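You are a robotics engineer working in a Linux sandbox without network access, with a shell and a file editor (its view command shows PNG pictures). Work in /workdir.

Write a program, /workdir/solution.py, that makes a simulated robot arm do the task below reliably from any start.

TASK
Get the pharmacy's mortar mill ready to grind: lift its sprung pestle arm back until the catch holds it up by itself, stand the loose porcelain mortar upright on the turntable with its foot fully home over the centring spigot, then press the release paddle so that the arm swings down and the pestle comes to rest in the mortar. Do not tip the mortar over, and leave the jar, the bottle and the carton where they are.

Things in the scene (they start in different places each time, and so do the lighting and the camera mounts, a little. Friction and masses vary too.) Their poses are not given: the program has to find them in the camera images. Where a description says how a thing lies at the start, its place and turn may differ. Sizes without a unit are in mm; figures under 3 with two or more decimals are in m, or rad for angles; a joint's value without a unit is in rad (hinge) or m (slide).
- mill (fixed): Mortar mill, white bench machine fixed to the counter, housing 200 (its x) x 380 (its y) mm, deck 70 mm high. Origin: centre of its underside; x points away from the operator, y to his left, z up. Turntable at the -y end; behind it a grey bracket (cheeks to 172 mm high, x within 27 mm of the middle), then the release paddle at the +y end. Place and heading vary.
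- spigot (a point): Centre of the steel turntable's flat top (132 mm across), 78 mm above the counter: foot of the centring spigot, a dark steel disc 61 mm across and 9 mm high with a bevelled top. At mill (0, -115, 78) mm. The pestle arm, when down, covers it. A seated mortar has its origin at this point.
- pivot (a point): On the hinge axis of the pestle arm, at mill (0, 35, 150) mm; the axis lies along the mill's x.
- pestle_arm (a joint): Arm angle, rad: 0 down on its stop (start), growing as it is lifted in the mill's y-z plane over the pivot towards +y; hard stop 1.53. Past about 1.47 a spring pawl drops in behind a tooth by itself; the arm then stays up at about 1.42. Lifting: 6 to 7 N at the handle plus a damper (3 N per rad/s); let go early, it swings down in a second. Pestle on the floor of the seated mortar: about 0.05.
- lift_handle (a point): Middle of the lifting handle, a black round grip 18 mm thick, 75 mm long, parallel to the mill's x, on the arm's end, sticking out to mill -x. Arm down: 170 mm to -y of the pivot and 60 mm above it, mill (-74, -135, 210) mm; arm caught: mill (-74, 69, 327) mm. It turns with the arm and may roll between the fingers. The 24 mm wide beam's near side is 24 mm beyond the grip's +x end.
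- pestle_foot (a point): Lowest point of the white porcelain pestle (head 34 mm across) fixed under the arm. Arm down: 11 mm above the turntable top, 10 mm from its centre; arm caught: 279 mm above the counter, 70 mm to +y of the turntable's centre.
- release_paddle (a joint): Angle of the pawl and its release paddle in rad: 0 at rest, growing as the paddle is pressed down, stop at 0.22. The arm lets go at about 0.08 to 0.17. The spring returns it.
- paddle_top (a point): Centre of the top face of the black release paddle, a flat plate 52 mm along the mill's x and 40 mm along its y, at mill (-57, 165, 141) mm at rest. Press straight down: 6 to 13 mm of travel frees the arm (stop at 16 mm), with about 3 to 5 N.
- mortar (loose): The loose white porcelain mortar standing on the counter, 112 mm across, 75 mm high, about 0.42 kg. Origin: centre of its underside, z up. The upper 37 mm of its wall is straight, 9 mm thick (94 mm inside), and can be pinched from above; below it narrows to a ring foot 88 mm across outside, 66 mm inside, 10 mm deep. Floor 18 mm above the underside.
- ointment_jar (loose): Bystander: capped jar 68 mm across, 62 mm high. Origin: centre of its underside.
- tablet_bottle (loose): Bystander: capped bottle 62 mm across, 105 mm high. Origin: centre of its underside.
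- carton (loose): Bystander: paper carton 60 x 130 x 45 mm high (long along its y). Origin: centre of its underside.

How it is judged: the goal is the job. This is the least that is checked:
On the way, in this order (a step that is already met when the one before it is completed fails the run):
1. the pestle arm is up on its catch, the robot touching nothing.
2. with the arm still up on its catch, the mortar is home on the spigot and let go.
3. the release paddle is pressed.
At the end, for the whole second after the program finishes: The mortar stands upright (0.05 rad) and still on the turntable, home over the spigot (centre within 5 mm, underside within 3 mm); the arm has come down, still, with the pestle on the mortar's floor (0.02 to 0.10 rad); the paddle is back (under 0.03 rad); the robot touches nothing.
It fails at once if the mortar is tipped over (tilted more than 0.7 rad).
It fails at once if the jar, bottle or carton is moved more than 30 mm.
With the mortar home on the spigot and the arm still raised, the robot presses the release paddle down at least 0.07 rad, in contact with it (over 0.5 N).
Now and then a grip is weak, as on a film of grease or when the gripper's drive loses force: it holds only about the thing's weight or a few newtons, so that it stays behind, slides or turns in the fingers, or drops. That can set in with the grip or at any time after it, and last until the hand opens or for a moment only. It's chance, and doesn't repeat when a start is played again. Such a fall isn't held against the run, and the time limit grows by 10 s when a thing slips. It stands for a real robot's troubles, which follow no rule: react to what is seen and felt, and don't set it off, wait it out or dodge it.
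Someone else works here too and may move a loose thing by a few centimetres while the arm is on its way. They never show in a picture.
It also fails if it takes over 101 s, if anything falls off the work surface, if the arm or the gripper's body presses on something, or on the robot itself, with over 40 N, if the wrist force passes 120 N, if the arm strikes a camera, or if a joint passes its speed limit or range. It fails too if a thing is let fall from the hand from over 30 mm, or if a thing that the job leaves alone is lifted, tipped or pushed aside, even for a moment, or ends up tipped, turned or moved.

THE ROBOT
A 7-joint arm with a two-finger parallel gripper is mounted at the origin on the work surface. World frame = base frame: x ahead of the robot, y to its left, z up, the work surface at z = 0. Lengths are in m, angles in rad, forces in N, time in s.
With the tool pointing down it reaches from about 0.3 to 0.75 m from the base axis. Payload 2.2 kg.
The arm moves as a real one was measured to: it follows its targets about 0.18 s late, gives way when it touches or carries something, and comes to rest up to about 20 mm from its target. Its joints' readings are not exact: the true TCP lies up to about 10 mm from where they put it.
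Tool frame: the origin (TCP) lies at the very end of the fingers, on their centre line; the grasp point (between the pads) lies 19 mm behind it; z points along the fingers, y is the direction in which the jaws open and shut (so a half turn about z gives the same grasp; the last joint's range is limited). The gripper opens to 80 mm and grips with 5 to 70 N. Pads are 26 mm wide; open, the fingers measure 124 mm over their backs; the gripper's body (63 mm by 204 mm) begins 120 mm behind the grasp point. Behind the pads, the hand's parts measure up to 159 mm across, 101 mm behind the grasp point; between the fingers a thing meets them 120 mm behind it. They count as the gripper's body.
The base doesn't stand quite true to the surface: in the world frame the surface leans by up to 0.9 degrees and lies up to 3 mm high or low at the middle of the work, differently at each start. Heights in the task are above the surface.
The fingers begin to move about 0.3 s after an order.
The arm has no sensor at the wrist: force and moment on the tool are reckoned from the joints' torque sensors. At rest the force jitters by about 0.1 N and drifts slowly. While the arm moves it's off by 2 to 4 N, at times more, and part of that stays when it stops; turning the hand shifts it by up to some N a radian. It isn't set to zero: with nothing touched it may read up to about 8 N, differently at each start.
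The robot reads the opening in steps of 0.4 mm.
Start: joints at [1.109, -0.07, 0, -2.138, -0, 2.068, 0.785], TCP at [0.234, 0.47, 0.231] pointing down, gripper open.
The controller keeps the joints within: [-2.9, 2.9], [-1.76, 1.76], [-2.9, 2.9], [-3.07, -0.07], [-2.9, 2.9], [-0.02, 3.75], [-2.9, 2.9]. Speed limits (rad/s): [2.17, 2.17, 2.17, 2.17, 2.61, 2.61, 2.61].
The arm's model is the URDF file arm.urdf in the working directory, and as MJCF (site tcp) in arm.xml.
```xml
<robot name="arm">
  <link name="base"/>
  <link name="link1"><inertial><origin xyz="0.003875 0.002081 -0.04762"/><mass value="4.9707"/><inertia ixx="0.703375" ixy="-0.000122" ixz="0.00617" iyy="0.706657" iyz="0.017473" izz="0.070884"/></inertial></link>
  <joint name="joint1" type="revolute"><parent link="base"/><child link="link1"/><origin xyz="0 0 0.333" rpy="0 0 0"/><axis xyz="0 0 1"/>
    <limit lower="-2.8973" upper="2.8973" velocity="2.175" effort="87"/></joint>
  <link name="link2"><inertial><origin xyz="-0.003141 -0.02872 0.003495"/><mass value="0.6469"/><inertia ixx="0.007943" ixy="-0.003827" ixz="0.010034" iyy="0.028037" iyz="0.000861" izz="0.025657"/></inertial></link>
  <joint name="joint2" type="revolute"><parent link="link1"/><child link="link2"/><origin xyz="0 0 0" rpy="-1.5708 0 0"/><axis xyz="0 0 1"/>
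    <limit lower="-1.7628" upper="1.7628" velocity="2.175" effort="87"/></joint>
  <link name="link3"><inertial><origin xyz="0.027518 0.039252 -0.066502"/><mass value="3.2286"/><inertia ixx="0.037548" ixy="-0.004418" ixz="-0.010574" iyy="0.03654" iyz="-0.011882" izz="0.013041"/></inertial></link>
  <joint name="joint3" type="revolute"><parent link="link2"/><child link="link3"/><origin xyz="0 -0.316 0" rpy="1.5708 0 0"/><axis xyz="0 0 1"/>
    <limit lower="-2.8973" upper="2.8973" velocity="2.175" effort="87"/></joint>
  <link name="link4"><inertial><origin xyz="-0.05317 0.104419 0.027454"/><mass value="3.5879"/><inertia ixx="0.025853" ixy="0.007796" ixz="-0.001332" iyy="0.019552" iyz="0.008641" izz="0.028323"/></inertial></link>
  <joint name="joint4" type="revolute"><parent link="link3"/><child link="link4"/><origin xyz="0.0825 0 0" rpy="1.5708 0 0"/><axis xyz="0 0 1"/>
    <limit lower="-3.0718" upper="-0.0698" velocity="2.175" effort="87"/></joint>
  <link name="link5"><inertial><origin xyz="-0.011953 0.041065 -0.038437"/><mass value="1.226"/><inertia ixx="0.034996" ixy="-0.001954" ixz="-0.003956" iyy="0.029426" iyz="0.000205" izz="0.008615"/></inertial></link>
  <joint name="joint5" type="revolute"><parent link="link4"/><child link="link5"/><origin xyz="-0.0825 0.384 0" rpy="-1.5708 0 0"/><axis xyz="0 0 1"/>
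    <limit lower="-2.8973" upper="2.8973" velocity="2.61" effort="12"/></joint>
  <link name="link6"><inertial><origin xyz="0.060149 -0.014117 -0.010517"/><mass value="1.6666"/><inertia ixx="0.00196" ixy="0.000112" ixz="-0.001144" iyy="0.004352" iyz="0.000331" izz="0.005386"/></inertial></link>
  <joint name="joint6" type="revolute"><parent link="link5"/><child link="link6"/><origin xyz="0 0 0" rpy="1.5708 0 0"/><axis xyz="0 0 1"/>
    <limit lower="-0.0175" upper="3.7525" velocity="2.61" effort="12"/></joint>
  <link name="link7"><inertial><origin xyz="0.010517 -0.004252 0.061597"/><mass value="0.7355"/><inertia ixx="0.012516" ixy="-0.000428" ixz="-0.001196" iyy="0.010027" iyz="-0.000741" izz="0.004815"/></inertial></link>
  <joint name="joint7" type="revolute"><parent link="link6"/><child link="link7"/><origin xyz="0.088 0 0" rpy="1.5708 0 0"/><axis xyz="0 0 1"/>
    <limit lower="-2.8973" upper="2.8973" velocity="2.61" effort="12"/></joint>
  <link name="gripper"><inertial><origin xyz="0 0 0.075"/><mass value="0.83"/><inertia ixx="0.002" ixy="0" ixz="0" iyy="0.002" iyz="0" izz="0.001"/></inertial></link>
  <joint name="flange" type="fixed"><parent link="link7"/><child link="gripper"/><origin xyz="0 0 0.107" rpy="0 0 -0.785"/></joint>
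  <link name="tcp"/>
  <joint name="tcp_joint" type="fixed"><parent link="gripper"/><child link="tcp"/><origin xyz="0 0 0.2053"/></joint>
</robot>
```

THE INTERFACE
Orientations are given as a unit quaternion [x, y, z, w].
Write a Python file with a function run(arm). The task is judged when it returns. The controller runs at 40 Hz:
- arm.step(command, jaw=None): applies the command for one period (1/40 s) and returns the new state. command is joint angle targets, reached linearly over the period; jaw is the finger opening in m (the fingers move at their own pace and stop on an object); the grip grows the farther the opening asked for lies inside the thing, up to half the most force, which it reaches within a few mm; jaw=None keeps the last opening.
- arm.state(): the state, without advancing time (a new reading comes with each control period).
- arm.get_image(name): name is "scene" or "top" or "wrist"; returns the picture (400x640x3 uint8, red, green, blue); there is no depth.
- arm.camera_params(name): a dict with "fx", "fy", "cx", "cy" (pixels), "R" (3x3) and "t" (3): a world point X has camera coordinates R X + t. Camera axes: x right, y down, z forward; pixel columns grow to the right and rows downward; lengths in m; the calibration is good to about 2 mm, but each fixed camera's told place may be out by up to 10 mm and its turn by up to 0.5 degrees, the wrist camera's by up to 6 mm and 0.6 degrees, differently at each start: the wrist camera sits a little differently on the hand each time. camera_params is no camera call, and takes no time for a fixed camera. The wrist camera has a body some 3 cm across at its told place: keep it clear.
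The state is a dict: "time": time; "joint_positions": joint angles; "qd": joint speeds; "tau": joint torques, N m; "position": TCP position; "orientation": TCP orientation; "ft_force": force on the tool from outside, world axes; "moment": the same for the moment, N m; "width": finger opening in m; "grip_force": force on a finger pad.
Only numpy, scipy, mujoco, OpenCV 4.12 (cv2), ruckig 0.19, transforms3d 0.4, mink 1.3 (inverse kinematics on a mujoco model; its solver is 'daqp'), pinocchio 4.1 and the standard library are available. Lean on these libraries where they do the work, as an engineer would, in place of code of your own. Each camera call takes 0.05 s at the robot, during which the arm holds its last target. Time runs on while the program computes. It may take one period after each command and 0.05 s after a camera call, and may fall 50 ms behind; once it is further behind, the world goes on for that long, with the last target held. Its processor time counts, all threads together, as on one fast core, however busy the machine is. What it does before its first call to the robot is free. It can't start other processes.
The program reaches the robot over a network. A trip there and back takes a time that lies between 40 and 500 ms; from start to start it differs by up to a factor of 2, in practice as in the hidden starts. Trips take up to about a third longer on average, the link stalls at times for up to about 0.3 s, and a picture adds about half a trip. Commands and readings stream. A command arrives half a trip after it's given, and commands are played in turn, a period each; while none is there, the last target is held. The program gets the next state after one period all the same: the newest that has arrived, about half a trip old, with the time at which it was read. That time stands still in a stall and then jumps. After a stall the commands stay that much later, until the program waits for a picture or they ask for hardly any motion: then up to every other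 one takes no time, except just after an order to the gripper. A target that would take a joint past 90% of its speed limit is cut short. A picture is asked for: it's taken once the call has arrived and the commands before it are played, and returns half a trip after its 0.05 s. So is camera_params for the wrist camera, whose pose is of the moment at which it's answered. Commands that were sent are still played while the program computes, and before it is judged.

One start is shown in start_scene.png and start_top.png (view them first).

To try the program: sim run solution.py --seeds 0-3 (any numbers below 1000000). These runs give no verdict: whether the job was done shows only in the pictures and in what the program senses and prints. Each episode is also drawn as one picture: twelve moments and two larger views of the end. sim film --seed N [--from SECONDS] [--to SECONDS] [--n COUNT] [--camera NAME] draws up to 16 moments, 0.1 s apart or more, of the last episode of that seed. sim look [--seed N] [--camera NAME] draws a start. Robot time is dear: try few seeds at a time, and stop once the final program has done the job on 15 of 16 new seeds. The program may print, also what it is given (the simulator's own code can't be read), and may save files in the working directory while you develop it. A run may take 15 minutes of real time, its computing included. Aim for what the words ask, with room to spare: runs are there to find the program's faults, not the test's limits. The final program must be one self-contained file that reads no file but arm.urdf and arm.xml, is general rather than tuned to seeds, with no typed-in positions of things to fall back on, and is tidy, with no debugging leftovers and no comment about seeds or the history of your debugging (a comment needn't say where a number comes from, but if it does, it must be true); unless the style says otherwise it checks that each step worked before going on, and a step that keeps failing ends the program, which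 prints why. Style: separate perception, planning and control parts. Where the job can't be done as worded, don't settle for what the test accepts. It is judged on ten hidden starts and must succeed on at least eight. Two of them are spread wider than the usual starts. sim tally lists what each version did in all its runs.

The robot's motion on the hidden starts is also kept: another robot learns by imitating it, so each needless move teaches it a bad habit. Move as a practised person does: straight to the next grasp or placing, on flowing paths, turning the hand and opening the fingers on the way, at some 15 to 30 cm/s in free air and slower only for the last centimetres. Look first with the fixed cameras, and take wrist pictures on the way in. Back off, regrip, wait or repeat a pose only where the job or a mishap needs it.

View /workdir/start_scene.png

View /workdir/start_top.png

```bash
cd /workdir; ls -la; cat arm.xml; sim --help; sim run --help; sim look --help; sim film --help; nproc; python -V
```

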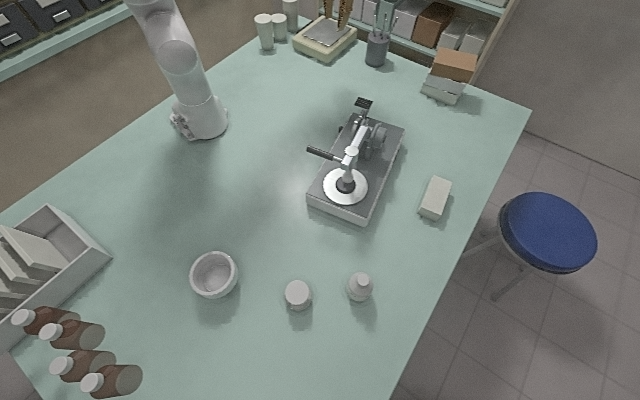

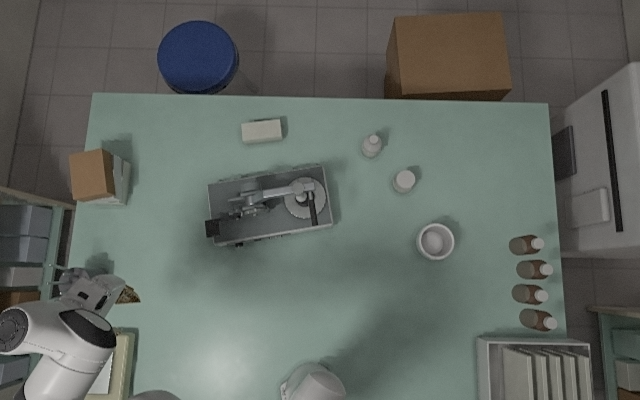

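```text
total 680
drwxr-xr-x  3 agent agent   4096 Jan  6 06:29 .
drwxr-xr-x 23 root  root    4096 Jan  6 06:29 ..
-rw-r--r--  1 agent agent   3568 Jan  1  1970 arm.urdf
-rw-r--r--  1 agent agent   2540 Jan  1  1970 arm.xml
drwxr-xr-x  2 agent agent   4096 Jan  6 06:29 pics
-rw-r--r--  1 agent agent 359817 Jan  1  1970 start_scene.png
-rw-r--r--  1 agent agent 313087 Jan  1  1970 start_top.png
<mujoco model="arm">
  <compiler angle="radian" eulerseq="XYZ"/>
  <worldbody>
    <body name="link1" pos="0 0 0.333" euler="0 0 0">
      <joint name="joint1" axis="0 0 1" range="-2.8973 2.8973" armature="0.0347"/>
      <inertial pos="0.003875 0.002081 -0.04762" mass="4.9707" fullinertia="0.703375 0.706657 0.070884 -0.000122 0.00617 0.017473"/>
      <body name="link2" pos="0 0 0" euler="-1.5708 0 0">
        <joint name="joint2" axis="0 0 1" range="-1.7628 1.7628" armature="0.0878"/>
        <inertial pos="-0.003141 -0.02872 0.003495" mass="0.6469" fullinertia="0.007943 0.028037 0.025657 -0.003827 0.010034 0.000861"/>
        <body name="link3" pos="0 -0.316 0" euler="1.5708 0 0">
          <joint name="joint3" axis="0 0 1" range="-2.8973 2.8973" armature="0.0958"/>
          <inertial pos="0.027518 0.039252 -0.066502" mass="3.2286" fullinertia="0.037548 0.03654 0.013041 -0.004418 -0.010574 -0.011882"/>
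          <body name="link4" pos="0.0825 0 0" euler="1.5708 0 0">
            <joint name="joint4" axis="0 0 1" range="-3.0718 -0.0698" armature="0.032"/>
            <inertial pos="-0.05317 0.104419 0.027454" mass="3.5879" fullinertia="0.025853 0.019552 0.028323 0.007796 -0.001332 0.008641"/>
            <body name="link5" pos="-0.0825 0.384 0" euler="-1.5708 0 0">
              <joint name="joint5" axis="0 0 1" range="-2.8973 2.8973" armature="0.0621"/>
              <inertial pos="-0.011953 0.041065 -0.038437" mass="1.226" fullinertia="0.034996 0.029426 0.008615 -0.001954 -0.003956 0.000205"/>
              <body name="link6" pos="0 0 0" euler="1.5708 0 0">
                <joint name="joint6" axis="0 0 1" range="-0.0175 3.7525" armature="0.0664"/>
                <inertial pos="0.060149 -0.014117 -0.010517" mass="1.6666" fullinertia="0.00196 0.004352 0.005386 0.000112 -0.001144 0.000331"/>
                <body name="link7" pos="0.088 0 0" euler="1.5708 0 0">
                  <joint name="joint7" axis="0 0 1" range="-2.8973 2.8973" armature="0.021"/>
                  <inertial pos="0.010517 -0.004252 0.061597" mass="0.7355" fullinertia="0.012516 0.010027 0.004815 -0.000428 -0.001196 -0.000741"/>
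                  <body name="gripper" pos="0 0 0.107" euler="0 0 -0.785">
                    <inertial pos="0 0 0.075" mass="0.83" diaginertia="0.002 0.002 0.001"/>
                    <site name="tcp" pos="0 0 0.2053"/>
                  </body>
                </body>
              </body>
            </body>
          </body>
        </body>
      </body>
    </body>
  </worldbody>
</mujoco>usage: sim [-h] {run,look,film,tally} ...

positional arguments:
  {run,look,film,tally}

options:
  -h, --help            show this help message and exit
usage: sim run [-h] [--seeds SEEDS] [--film] program

positional arguments:
  program

options:
  -h, --help     show this help message and exit
  --seeds SEEDS
  --film
usage: sim look [-h] [--seed SEED] [--camera CAMERA]

options:
  -h, --help       show this help message and exit
  --seed SEED
  --camera CAMERA
usage: sim film [-h] [--seed SEED] [--from START] [--to STOP] [--n N]
                [--camera CAMERA]

options:
  -h, --help       show this help message and exit
  --seed SEED
  --from START
  --to STOP
  --n N
  --camera CAMERA
4
Python 3.13.15
```

```bash
cd /workdir; for s in 1 2 3 4 5 6; do sim look --seed $s --camera top; done; sim look --seed 1 --camera wrist; sim look --seed 1; ls pics; sim tally
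```

```text
picture: /workdir/pics/look_1.png
picture: /workdir/pics/look_2.png
picture: /workdir/pics/look_3.png
picture: /workdir/pics/look_4.png
picture: /workdir/pics/look_5.png
picture: /workdir/pics/look_6.png
picture: /workdir/pics/look_7.png
picture: /workdir/pics/look_8.png
look_1.png
look_2.png
look_3.png
look_4.png
look_5.png
look_6.png
look_7.png
look_8.png
no runs yet
```

```bash
cd /workdir; mkdir -p data; cat > cap.py <<'E'
import numpy as np, pickle, time, os, glob
def run(arm):
    d={}
    s=arm.state(); d['s']=s
    for n in ('top','scene','wrist'):
        d[n]=arm.get_image(n); d[n+'_p']=arm.camera_params(n); print(n,arm.state()['time'])
    d['top2']=arm.get_image('top')
    k=len(glob.glob('/workdir/data/cap_*.pkl'))
    print(os.getcwd(), s, d['top_p'], d['scene_p'], d['wrist_p'])
    pickle.dump(d,open('/workdir/data/cap_%d_%d.pkl'%(time.time()*1000,os.getpid()),'wb'))
E
time sim run cap.py --seeds 0; ls data; python -c "
import cv2,numpy as np
im=[cv2.imread(f'pics/look_{i}.png') for i in range(1,9)]
print([i.shape for i in im])
cv2.imwrite('m.png',np.vstack([np.hstack(im[i:i+2]) for i in (0,2,4,6)]))"
```

View /workdir/m.png

```text
seed 0: ran (2.02 s)
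  peaks (forces smoothed over 0.04 s; joint_speed as a share of its limit): {'wrist_N': 0.03, 'joint_speed': 0.0}
  printed:
    top 0.125
    scene 0.2667
    wrist 0.5333
    /workdir {'time': 0.0, 'joint_positions': array([ 1.10897499e+00, -6.53987329e-02,  4.80028883e-05, -2.13845542e+00,
           -1.13796441e-07,  2.06789424e+00,  7.85047294e-01]), 'qd': array([-1.76586432e-03, -1.15280558e-03, -1.75896177e-03, -7.66923612e-04,
            6.01208019e-04,  2.63010283e-03,  2.37615945e-05]), 'tau': array([  0.59095943, -31.45123384,   0.51679112,  24.1564534 ,
             0.89309858,   1.89397715,  -0.20531487]), 'position': array([0.23361731, 0.46943126, 0.22841621]), 'orientation': array([ 0.85016738,  0.52650618, -0.00219356,  0.00136051]), 'ft_force': array([ 2.75717675,  3.42493011, -5.61719065]), 'moment': array([ 0.39343763, -0.6947613 , -0.23294201]), 'grip_force': 0.0, 'width': 0.080608} {'fx': 392.15589808081523, 'fy': 392.15589808081523, 'cx': 332.58290113936073, 'cy': 200.06061423561786, 'R': array([[-0.01012916, -0.99992463, -0.00693862],
           [-0.98056139,  0.0112923 , -0.19588733],
           [ 0.19595092,  0.00481956, -0.98060186]]), 't': array([-0.06970405,  0.58087822,  1.17397095])} {'fx': 285.6582161218288, 'fy': 285.6582161218288, 'cx': 318.11802614640743, 'cy': 196.473280613154, 'R': array([[ 0.81427981,  0.58045353,  0.00469929],
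           [ 0.5038848 , -0.70280113, -0.50216599],
           [-0.28818136,  0.41127153, -0.86475848]]), 't': array([-0.40954484, -0.24934288,  1.09702906])} {'fx': 301.59576755528786, 'fy': 301.59576755528786, 'cx': 319.6762317088775, 'cy': 198.2155296595191, 'R': array([[ 8.95677363e-01, -4.44704053e-01,  6.05781614e-04],
           [-4.27839116e-01, -8.61336546e-01,  2.73958108e-01],
           [-1.21308499e-01, -2.45637253e-01, -9.61741435e-01]]), 't': array([0.01451011, 0.46883537, 0.56258298])}
1 run
cap_1799217033644_1295.pkl
[(400, 640, 3), (400, 640, 3), (400, 640, 3), (400, 640, 3), (400, 640, 3), (400, 640, 3), (400, 640, 3), (400, 640, 3)]

real	0m3.160s
user	0m0.031s
sys	0m0.008s
```

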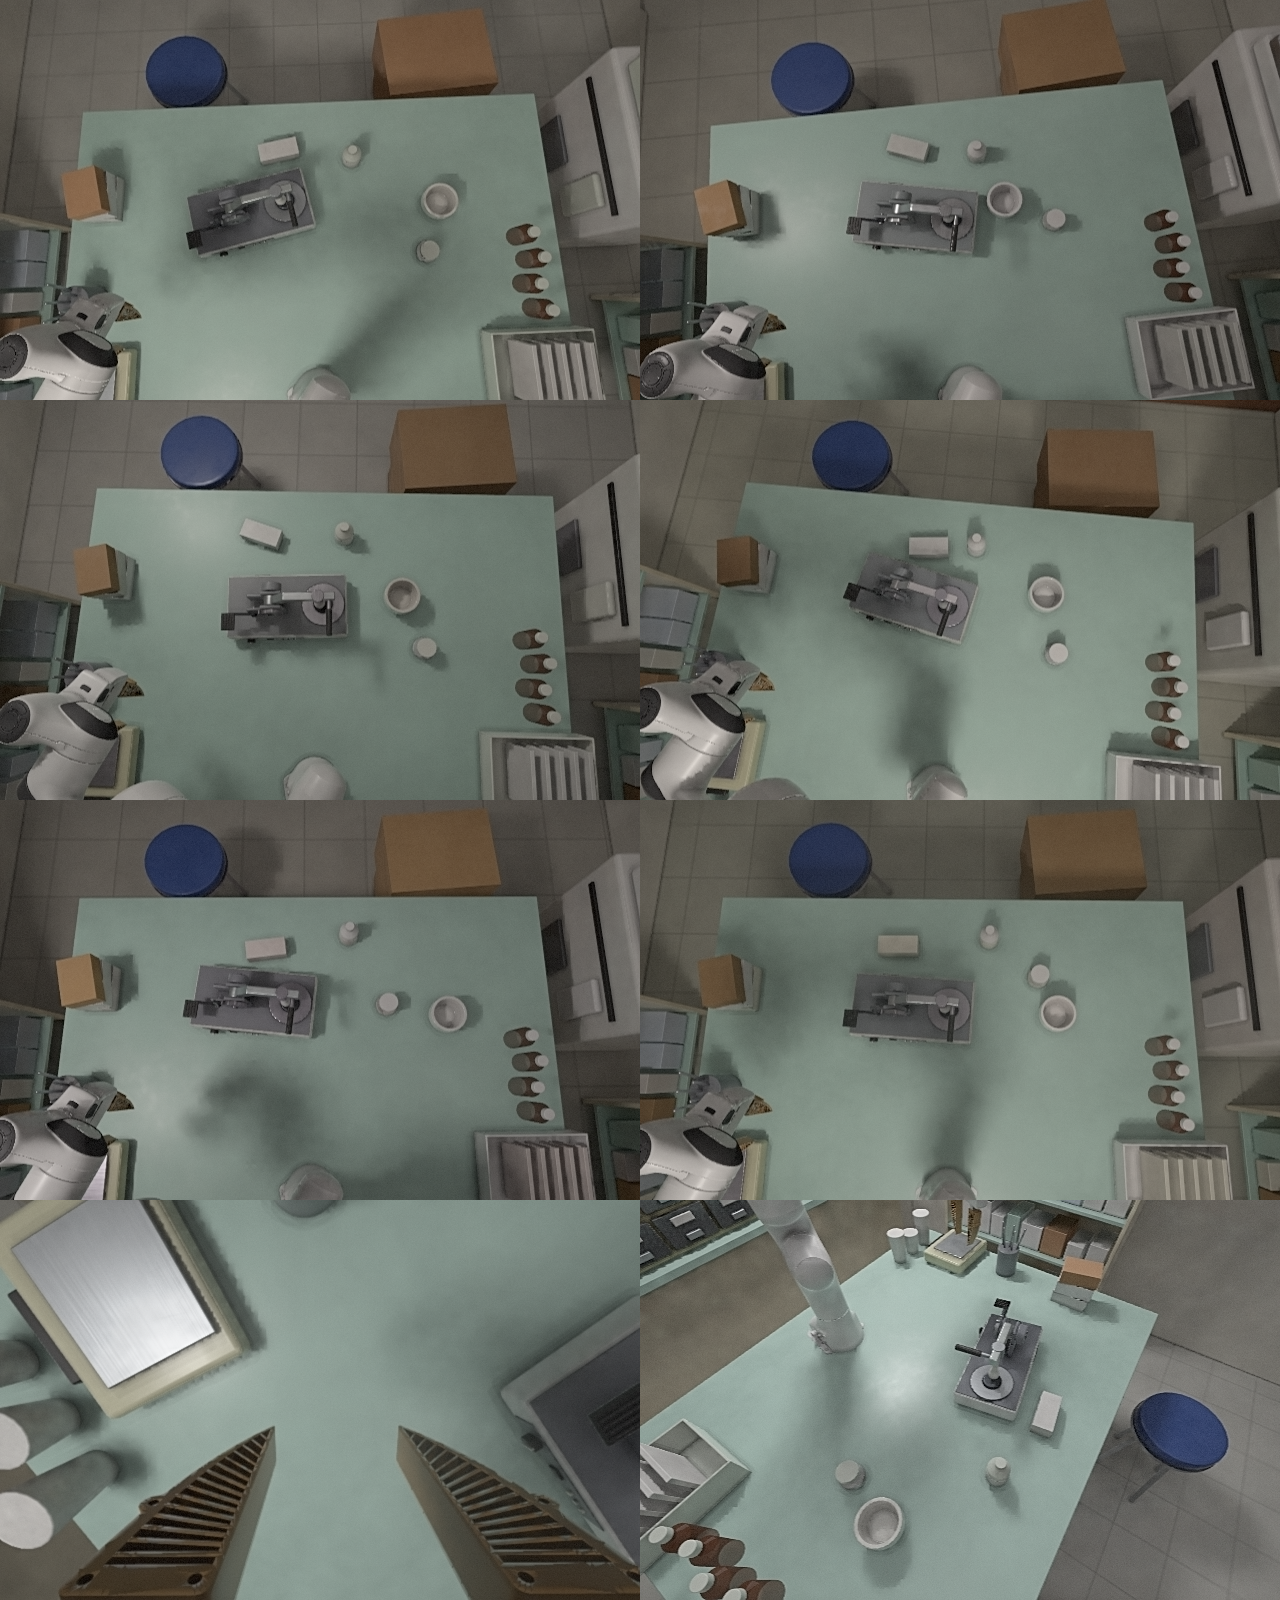

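```bash
cd /workdir; mv data/cap_* data/s0.pkl; sed -i '/print(os.getcwd/d; s/; print(n,arm.state().*$//; /top2/d' cap.py; for s in 1 2 3 4 5 6 7 8 9 10 11; do sim run cap.py --seeds $s | head -1; mv data/cap_* data/s$s.pkl; done
cat > v.py <<'E'
import pickle,cv2,numpy as np
np.set_printoptions(precision=3,suppress=True)
for i in range(12):
    d=pickle.load(open(f'data/s{i}.pkl','rb'))
    for n in ('top','scene'):
        p=d[n+'_p']; print(i,n,round(p['fx']),-p['R'].T@p['t'],p['R'][2],end=' ')
    from scipy.spatial.transform import Rotation as Ro
    p=d['wrist_p']; R=Ro.from_quat(d['s']['orientation']).as_matrix()
    print('\n   wrist',round(p['fx']),R.T@(-p['R'].T@p['t']-d['s']['position']),Ro.from_matrix(R.T@p['R'].T).as_rotvec())
d=pickle.load(open('data/s0.pkl','rb'))
a=cv2.resize(d['top'][110:290,180:480],None,fx=4,fy=4,interpolation=cv2.INTER_CUBIC)
b=cv2.resize(d['scene'][80:320,170:470],None,fx=4,fy=4,interpolation=cv2.INTER_CUBIC)
cv2.imwrite('m.png',np.vstack([a,b])[...,::-1])
E
python v.py
```

View /workdir/m.png

```text
seed 1: ran (1.95 s)
seed 2: ran (1.99 s)
seed 3: ran (2.23 s)
seed 4: ran (2.09 s)
seed 5: ran (2.26 s)
seed 6: ran (2.16 s)
seed 7: ran (2.13 s)
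seed 8: ran (2.05 s)
seed 9: ran (2.01 s)
seed 10: ran (1.87 s)
seed 11: ran (2.28 s)
0 top 392 [ 0.339 -0.082  1.265] [ 0.196  0.005 -0.981] 0 scene 286 [ 0.775 -0.389  0.825] [-0.288  0.411 -0.865] 
   wrist 302 [ 0.08  -0.015 -0.185] [-0.214 -0.213  1.559]
1 top 392 [ 0.331 -0.059  1.283] [ 0.191  0.001 -0.982] 1 scene 286 [ 0.79  -0.404  0.782] [-0.307  0.449 -0.839] 
   wrist 302 [ 0.08  -0.015 -0.185] [-0.214 -0.213  1.559]
2 top 392 [ 0.327 -0.058  1.291] [ 0.203 -0.014 -0.979] 2 scene 286 [ 0.79  -0.379  0.803] [-0.298  0.395 -0.869] 
   wrist 302 [ 0.08  -0.015 -0.185] [-0.214 -0.213  1.559]
3 top 392 [ 0.324 -0.066  1.284] [ 0.185  0.012 -0.983] 3 scene 286 [ 0.782 -0.39   0.809] [-0.284  0.403 -0.87 ] 
   wrist 302 [ 0.08  -0.015 -0.185] [-0.214 -0.213  1.559]
4 top 392 [ 0.33  -0.069  1.285] [ 0.198  0.015 -0.98 ] 4 scene 286 [ 0.797 -0.361  0.814] [-0.336  0.405 -0.85 ] 
   wrist 302 [ 0.08  -0.015 -0.185] [-0.214 -0.213  1.559]
5 top 392 [ 0.329 -0.066  1.269] [ 0.192 -0.007 -0.981] 5 scene 286 [ 0.784 -0.403  0.806] [-0.28   0.431 -0.858] 
   wrist 302 [ 0.08  -0.015 -0.185] [-0.214 -0.213  1.559]
6 top 392 [ 0.368 -0.078  1.279] [ 0.171  0.001 -0.985] 6 scene 286 [ 0.787 -0.388  0.817] [-0.296  0.429 -0.854] 
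   wrist 302 [ 0.08  -0.015 -0.185] [-0.214 -0.213  1.559]
7 top 392 [ 0.304 -0.086  1.264] [ 0.22   0.029 -0.975] 7 scene 286 [ 0.761 -0.404  0.784] [-0.274  0.437 -0.857] 
   wrist 302 [ 0.08  -0.015 -0.185] [-0.214 -0.213  1.559]
8 top 392 [ 0.355 -0.053  1.281] [ 0.176 -0.028 -0.984] 8 scene 286 [ 0.813 -0.38   0.783] [-0.35   0.402 -0.846] 
   wrist 302 [ 0.08  -0.015 -0.185] [-0.214 -0.213  1.559]
9 top 392 [ 0.344 -0.052  1.288] [ 0.196 -0.011 -0.98 ] 9 scene 286 [ 0.788 -0.368  0.795] [-0.296  0.427 -0.855] 
   wrist 302 [ 0.08  -0.015 -0.185] [-0.214 -0.213  1.559]
10 top 392 [ 0.368 -0.078  1.293] [ 0.147  0.002 -0.989] 10 scene 286 [ 0.787 -0.378  0.806] [-0.267  0.422 -0.866] 
   wrist 302 [ 0.08  -0.015 -0.185] [-0.214 -0.213  1.559]
11 top 392 [ 0.315 -0.062  1.288] [ 0.2    0.009 -0.98 ] 11 scene 286 [ 0.764 -0.36   0.807] [-0.299  0.382 -0.874] 
   wrist 302 [ 0.08  -0.015 -0.185] [-0.214 -0.213  1.559]
```

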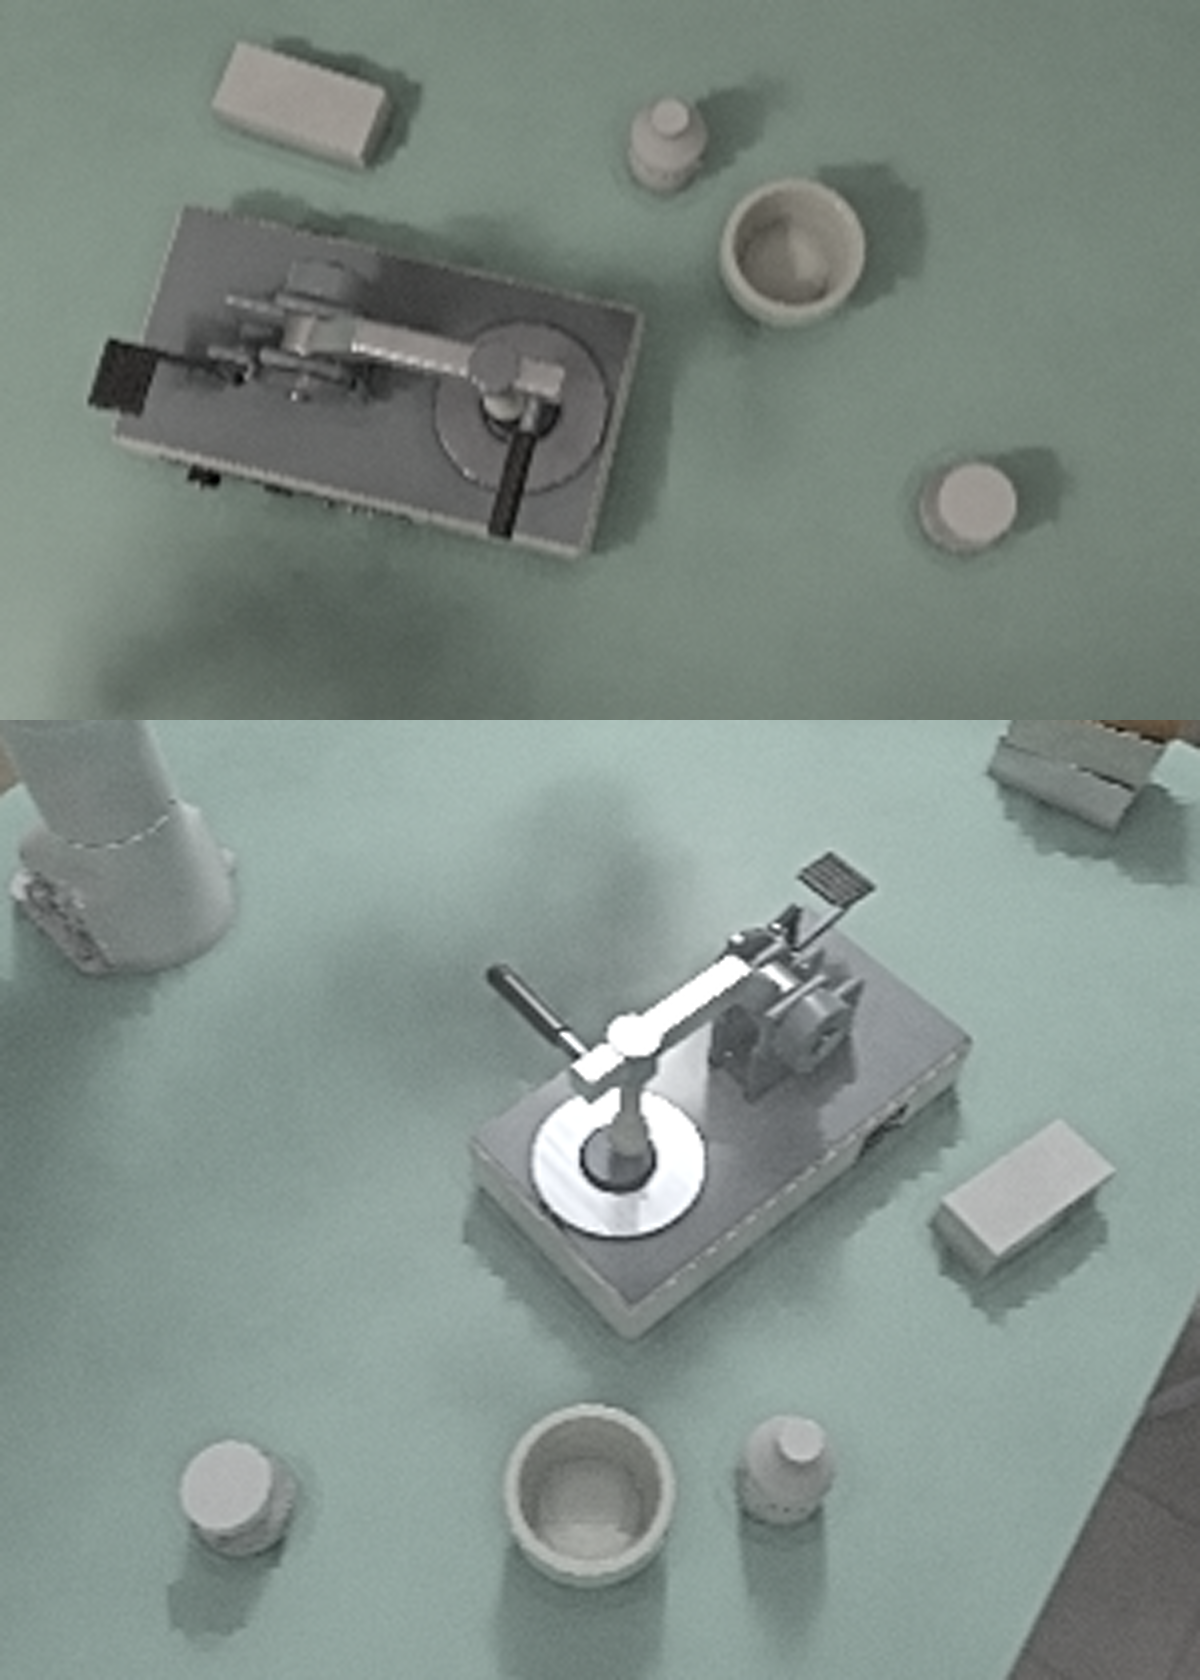

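```bash
cd /workdir; cat > v.py <<'E'
import pickle,cv2,numpy as np
rows=[]
for i in range(12):
    d=pickle.load(open(f'data/s{i}.pkl','rb'))
    r=[]
    for n in ('top','scene'):
        im=cv2.GaussianBlur(d[n].astype(np.float32),(0,0),0.8)
        g=(im[...,1]-im[...,0])/(im.sum(2)/3+10)
        p=d[n+'_p'];K=np.array([[p['fx'],0,p['cx']],[0,p['fy'],p['cy']],[0,0,1]])
        G=np.array([[0,-.004,.9],[-.004,0,.55],[0,0,.05],[0,0,1]])
        H=K@np.c_[p['R'],p['t']]@G
        w=cv2.warpPerspective(g,H,(300,200),flags=cv2.WARP_INVERSE_MAP|1)
        r.append(cv2.applyColorMap(np.clip((w+.1)*600,0,255).astype(np.uint8),cv2.COLORMAP_JET))
    rows.append(np.hstack(r))
cv2.imwrite('m.png',np.vstack([np.hstack(rows[i:i+2]) for i in range(0,12,2)]))
E
python v.py
```

View /workdir/m.png

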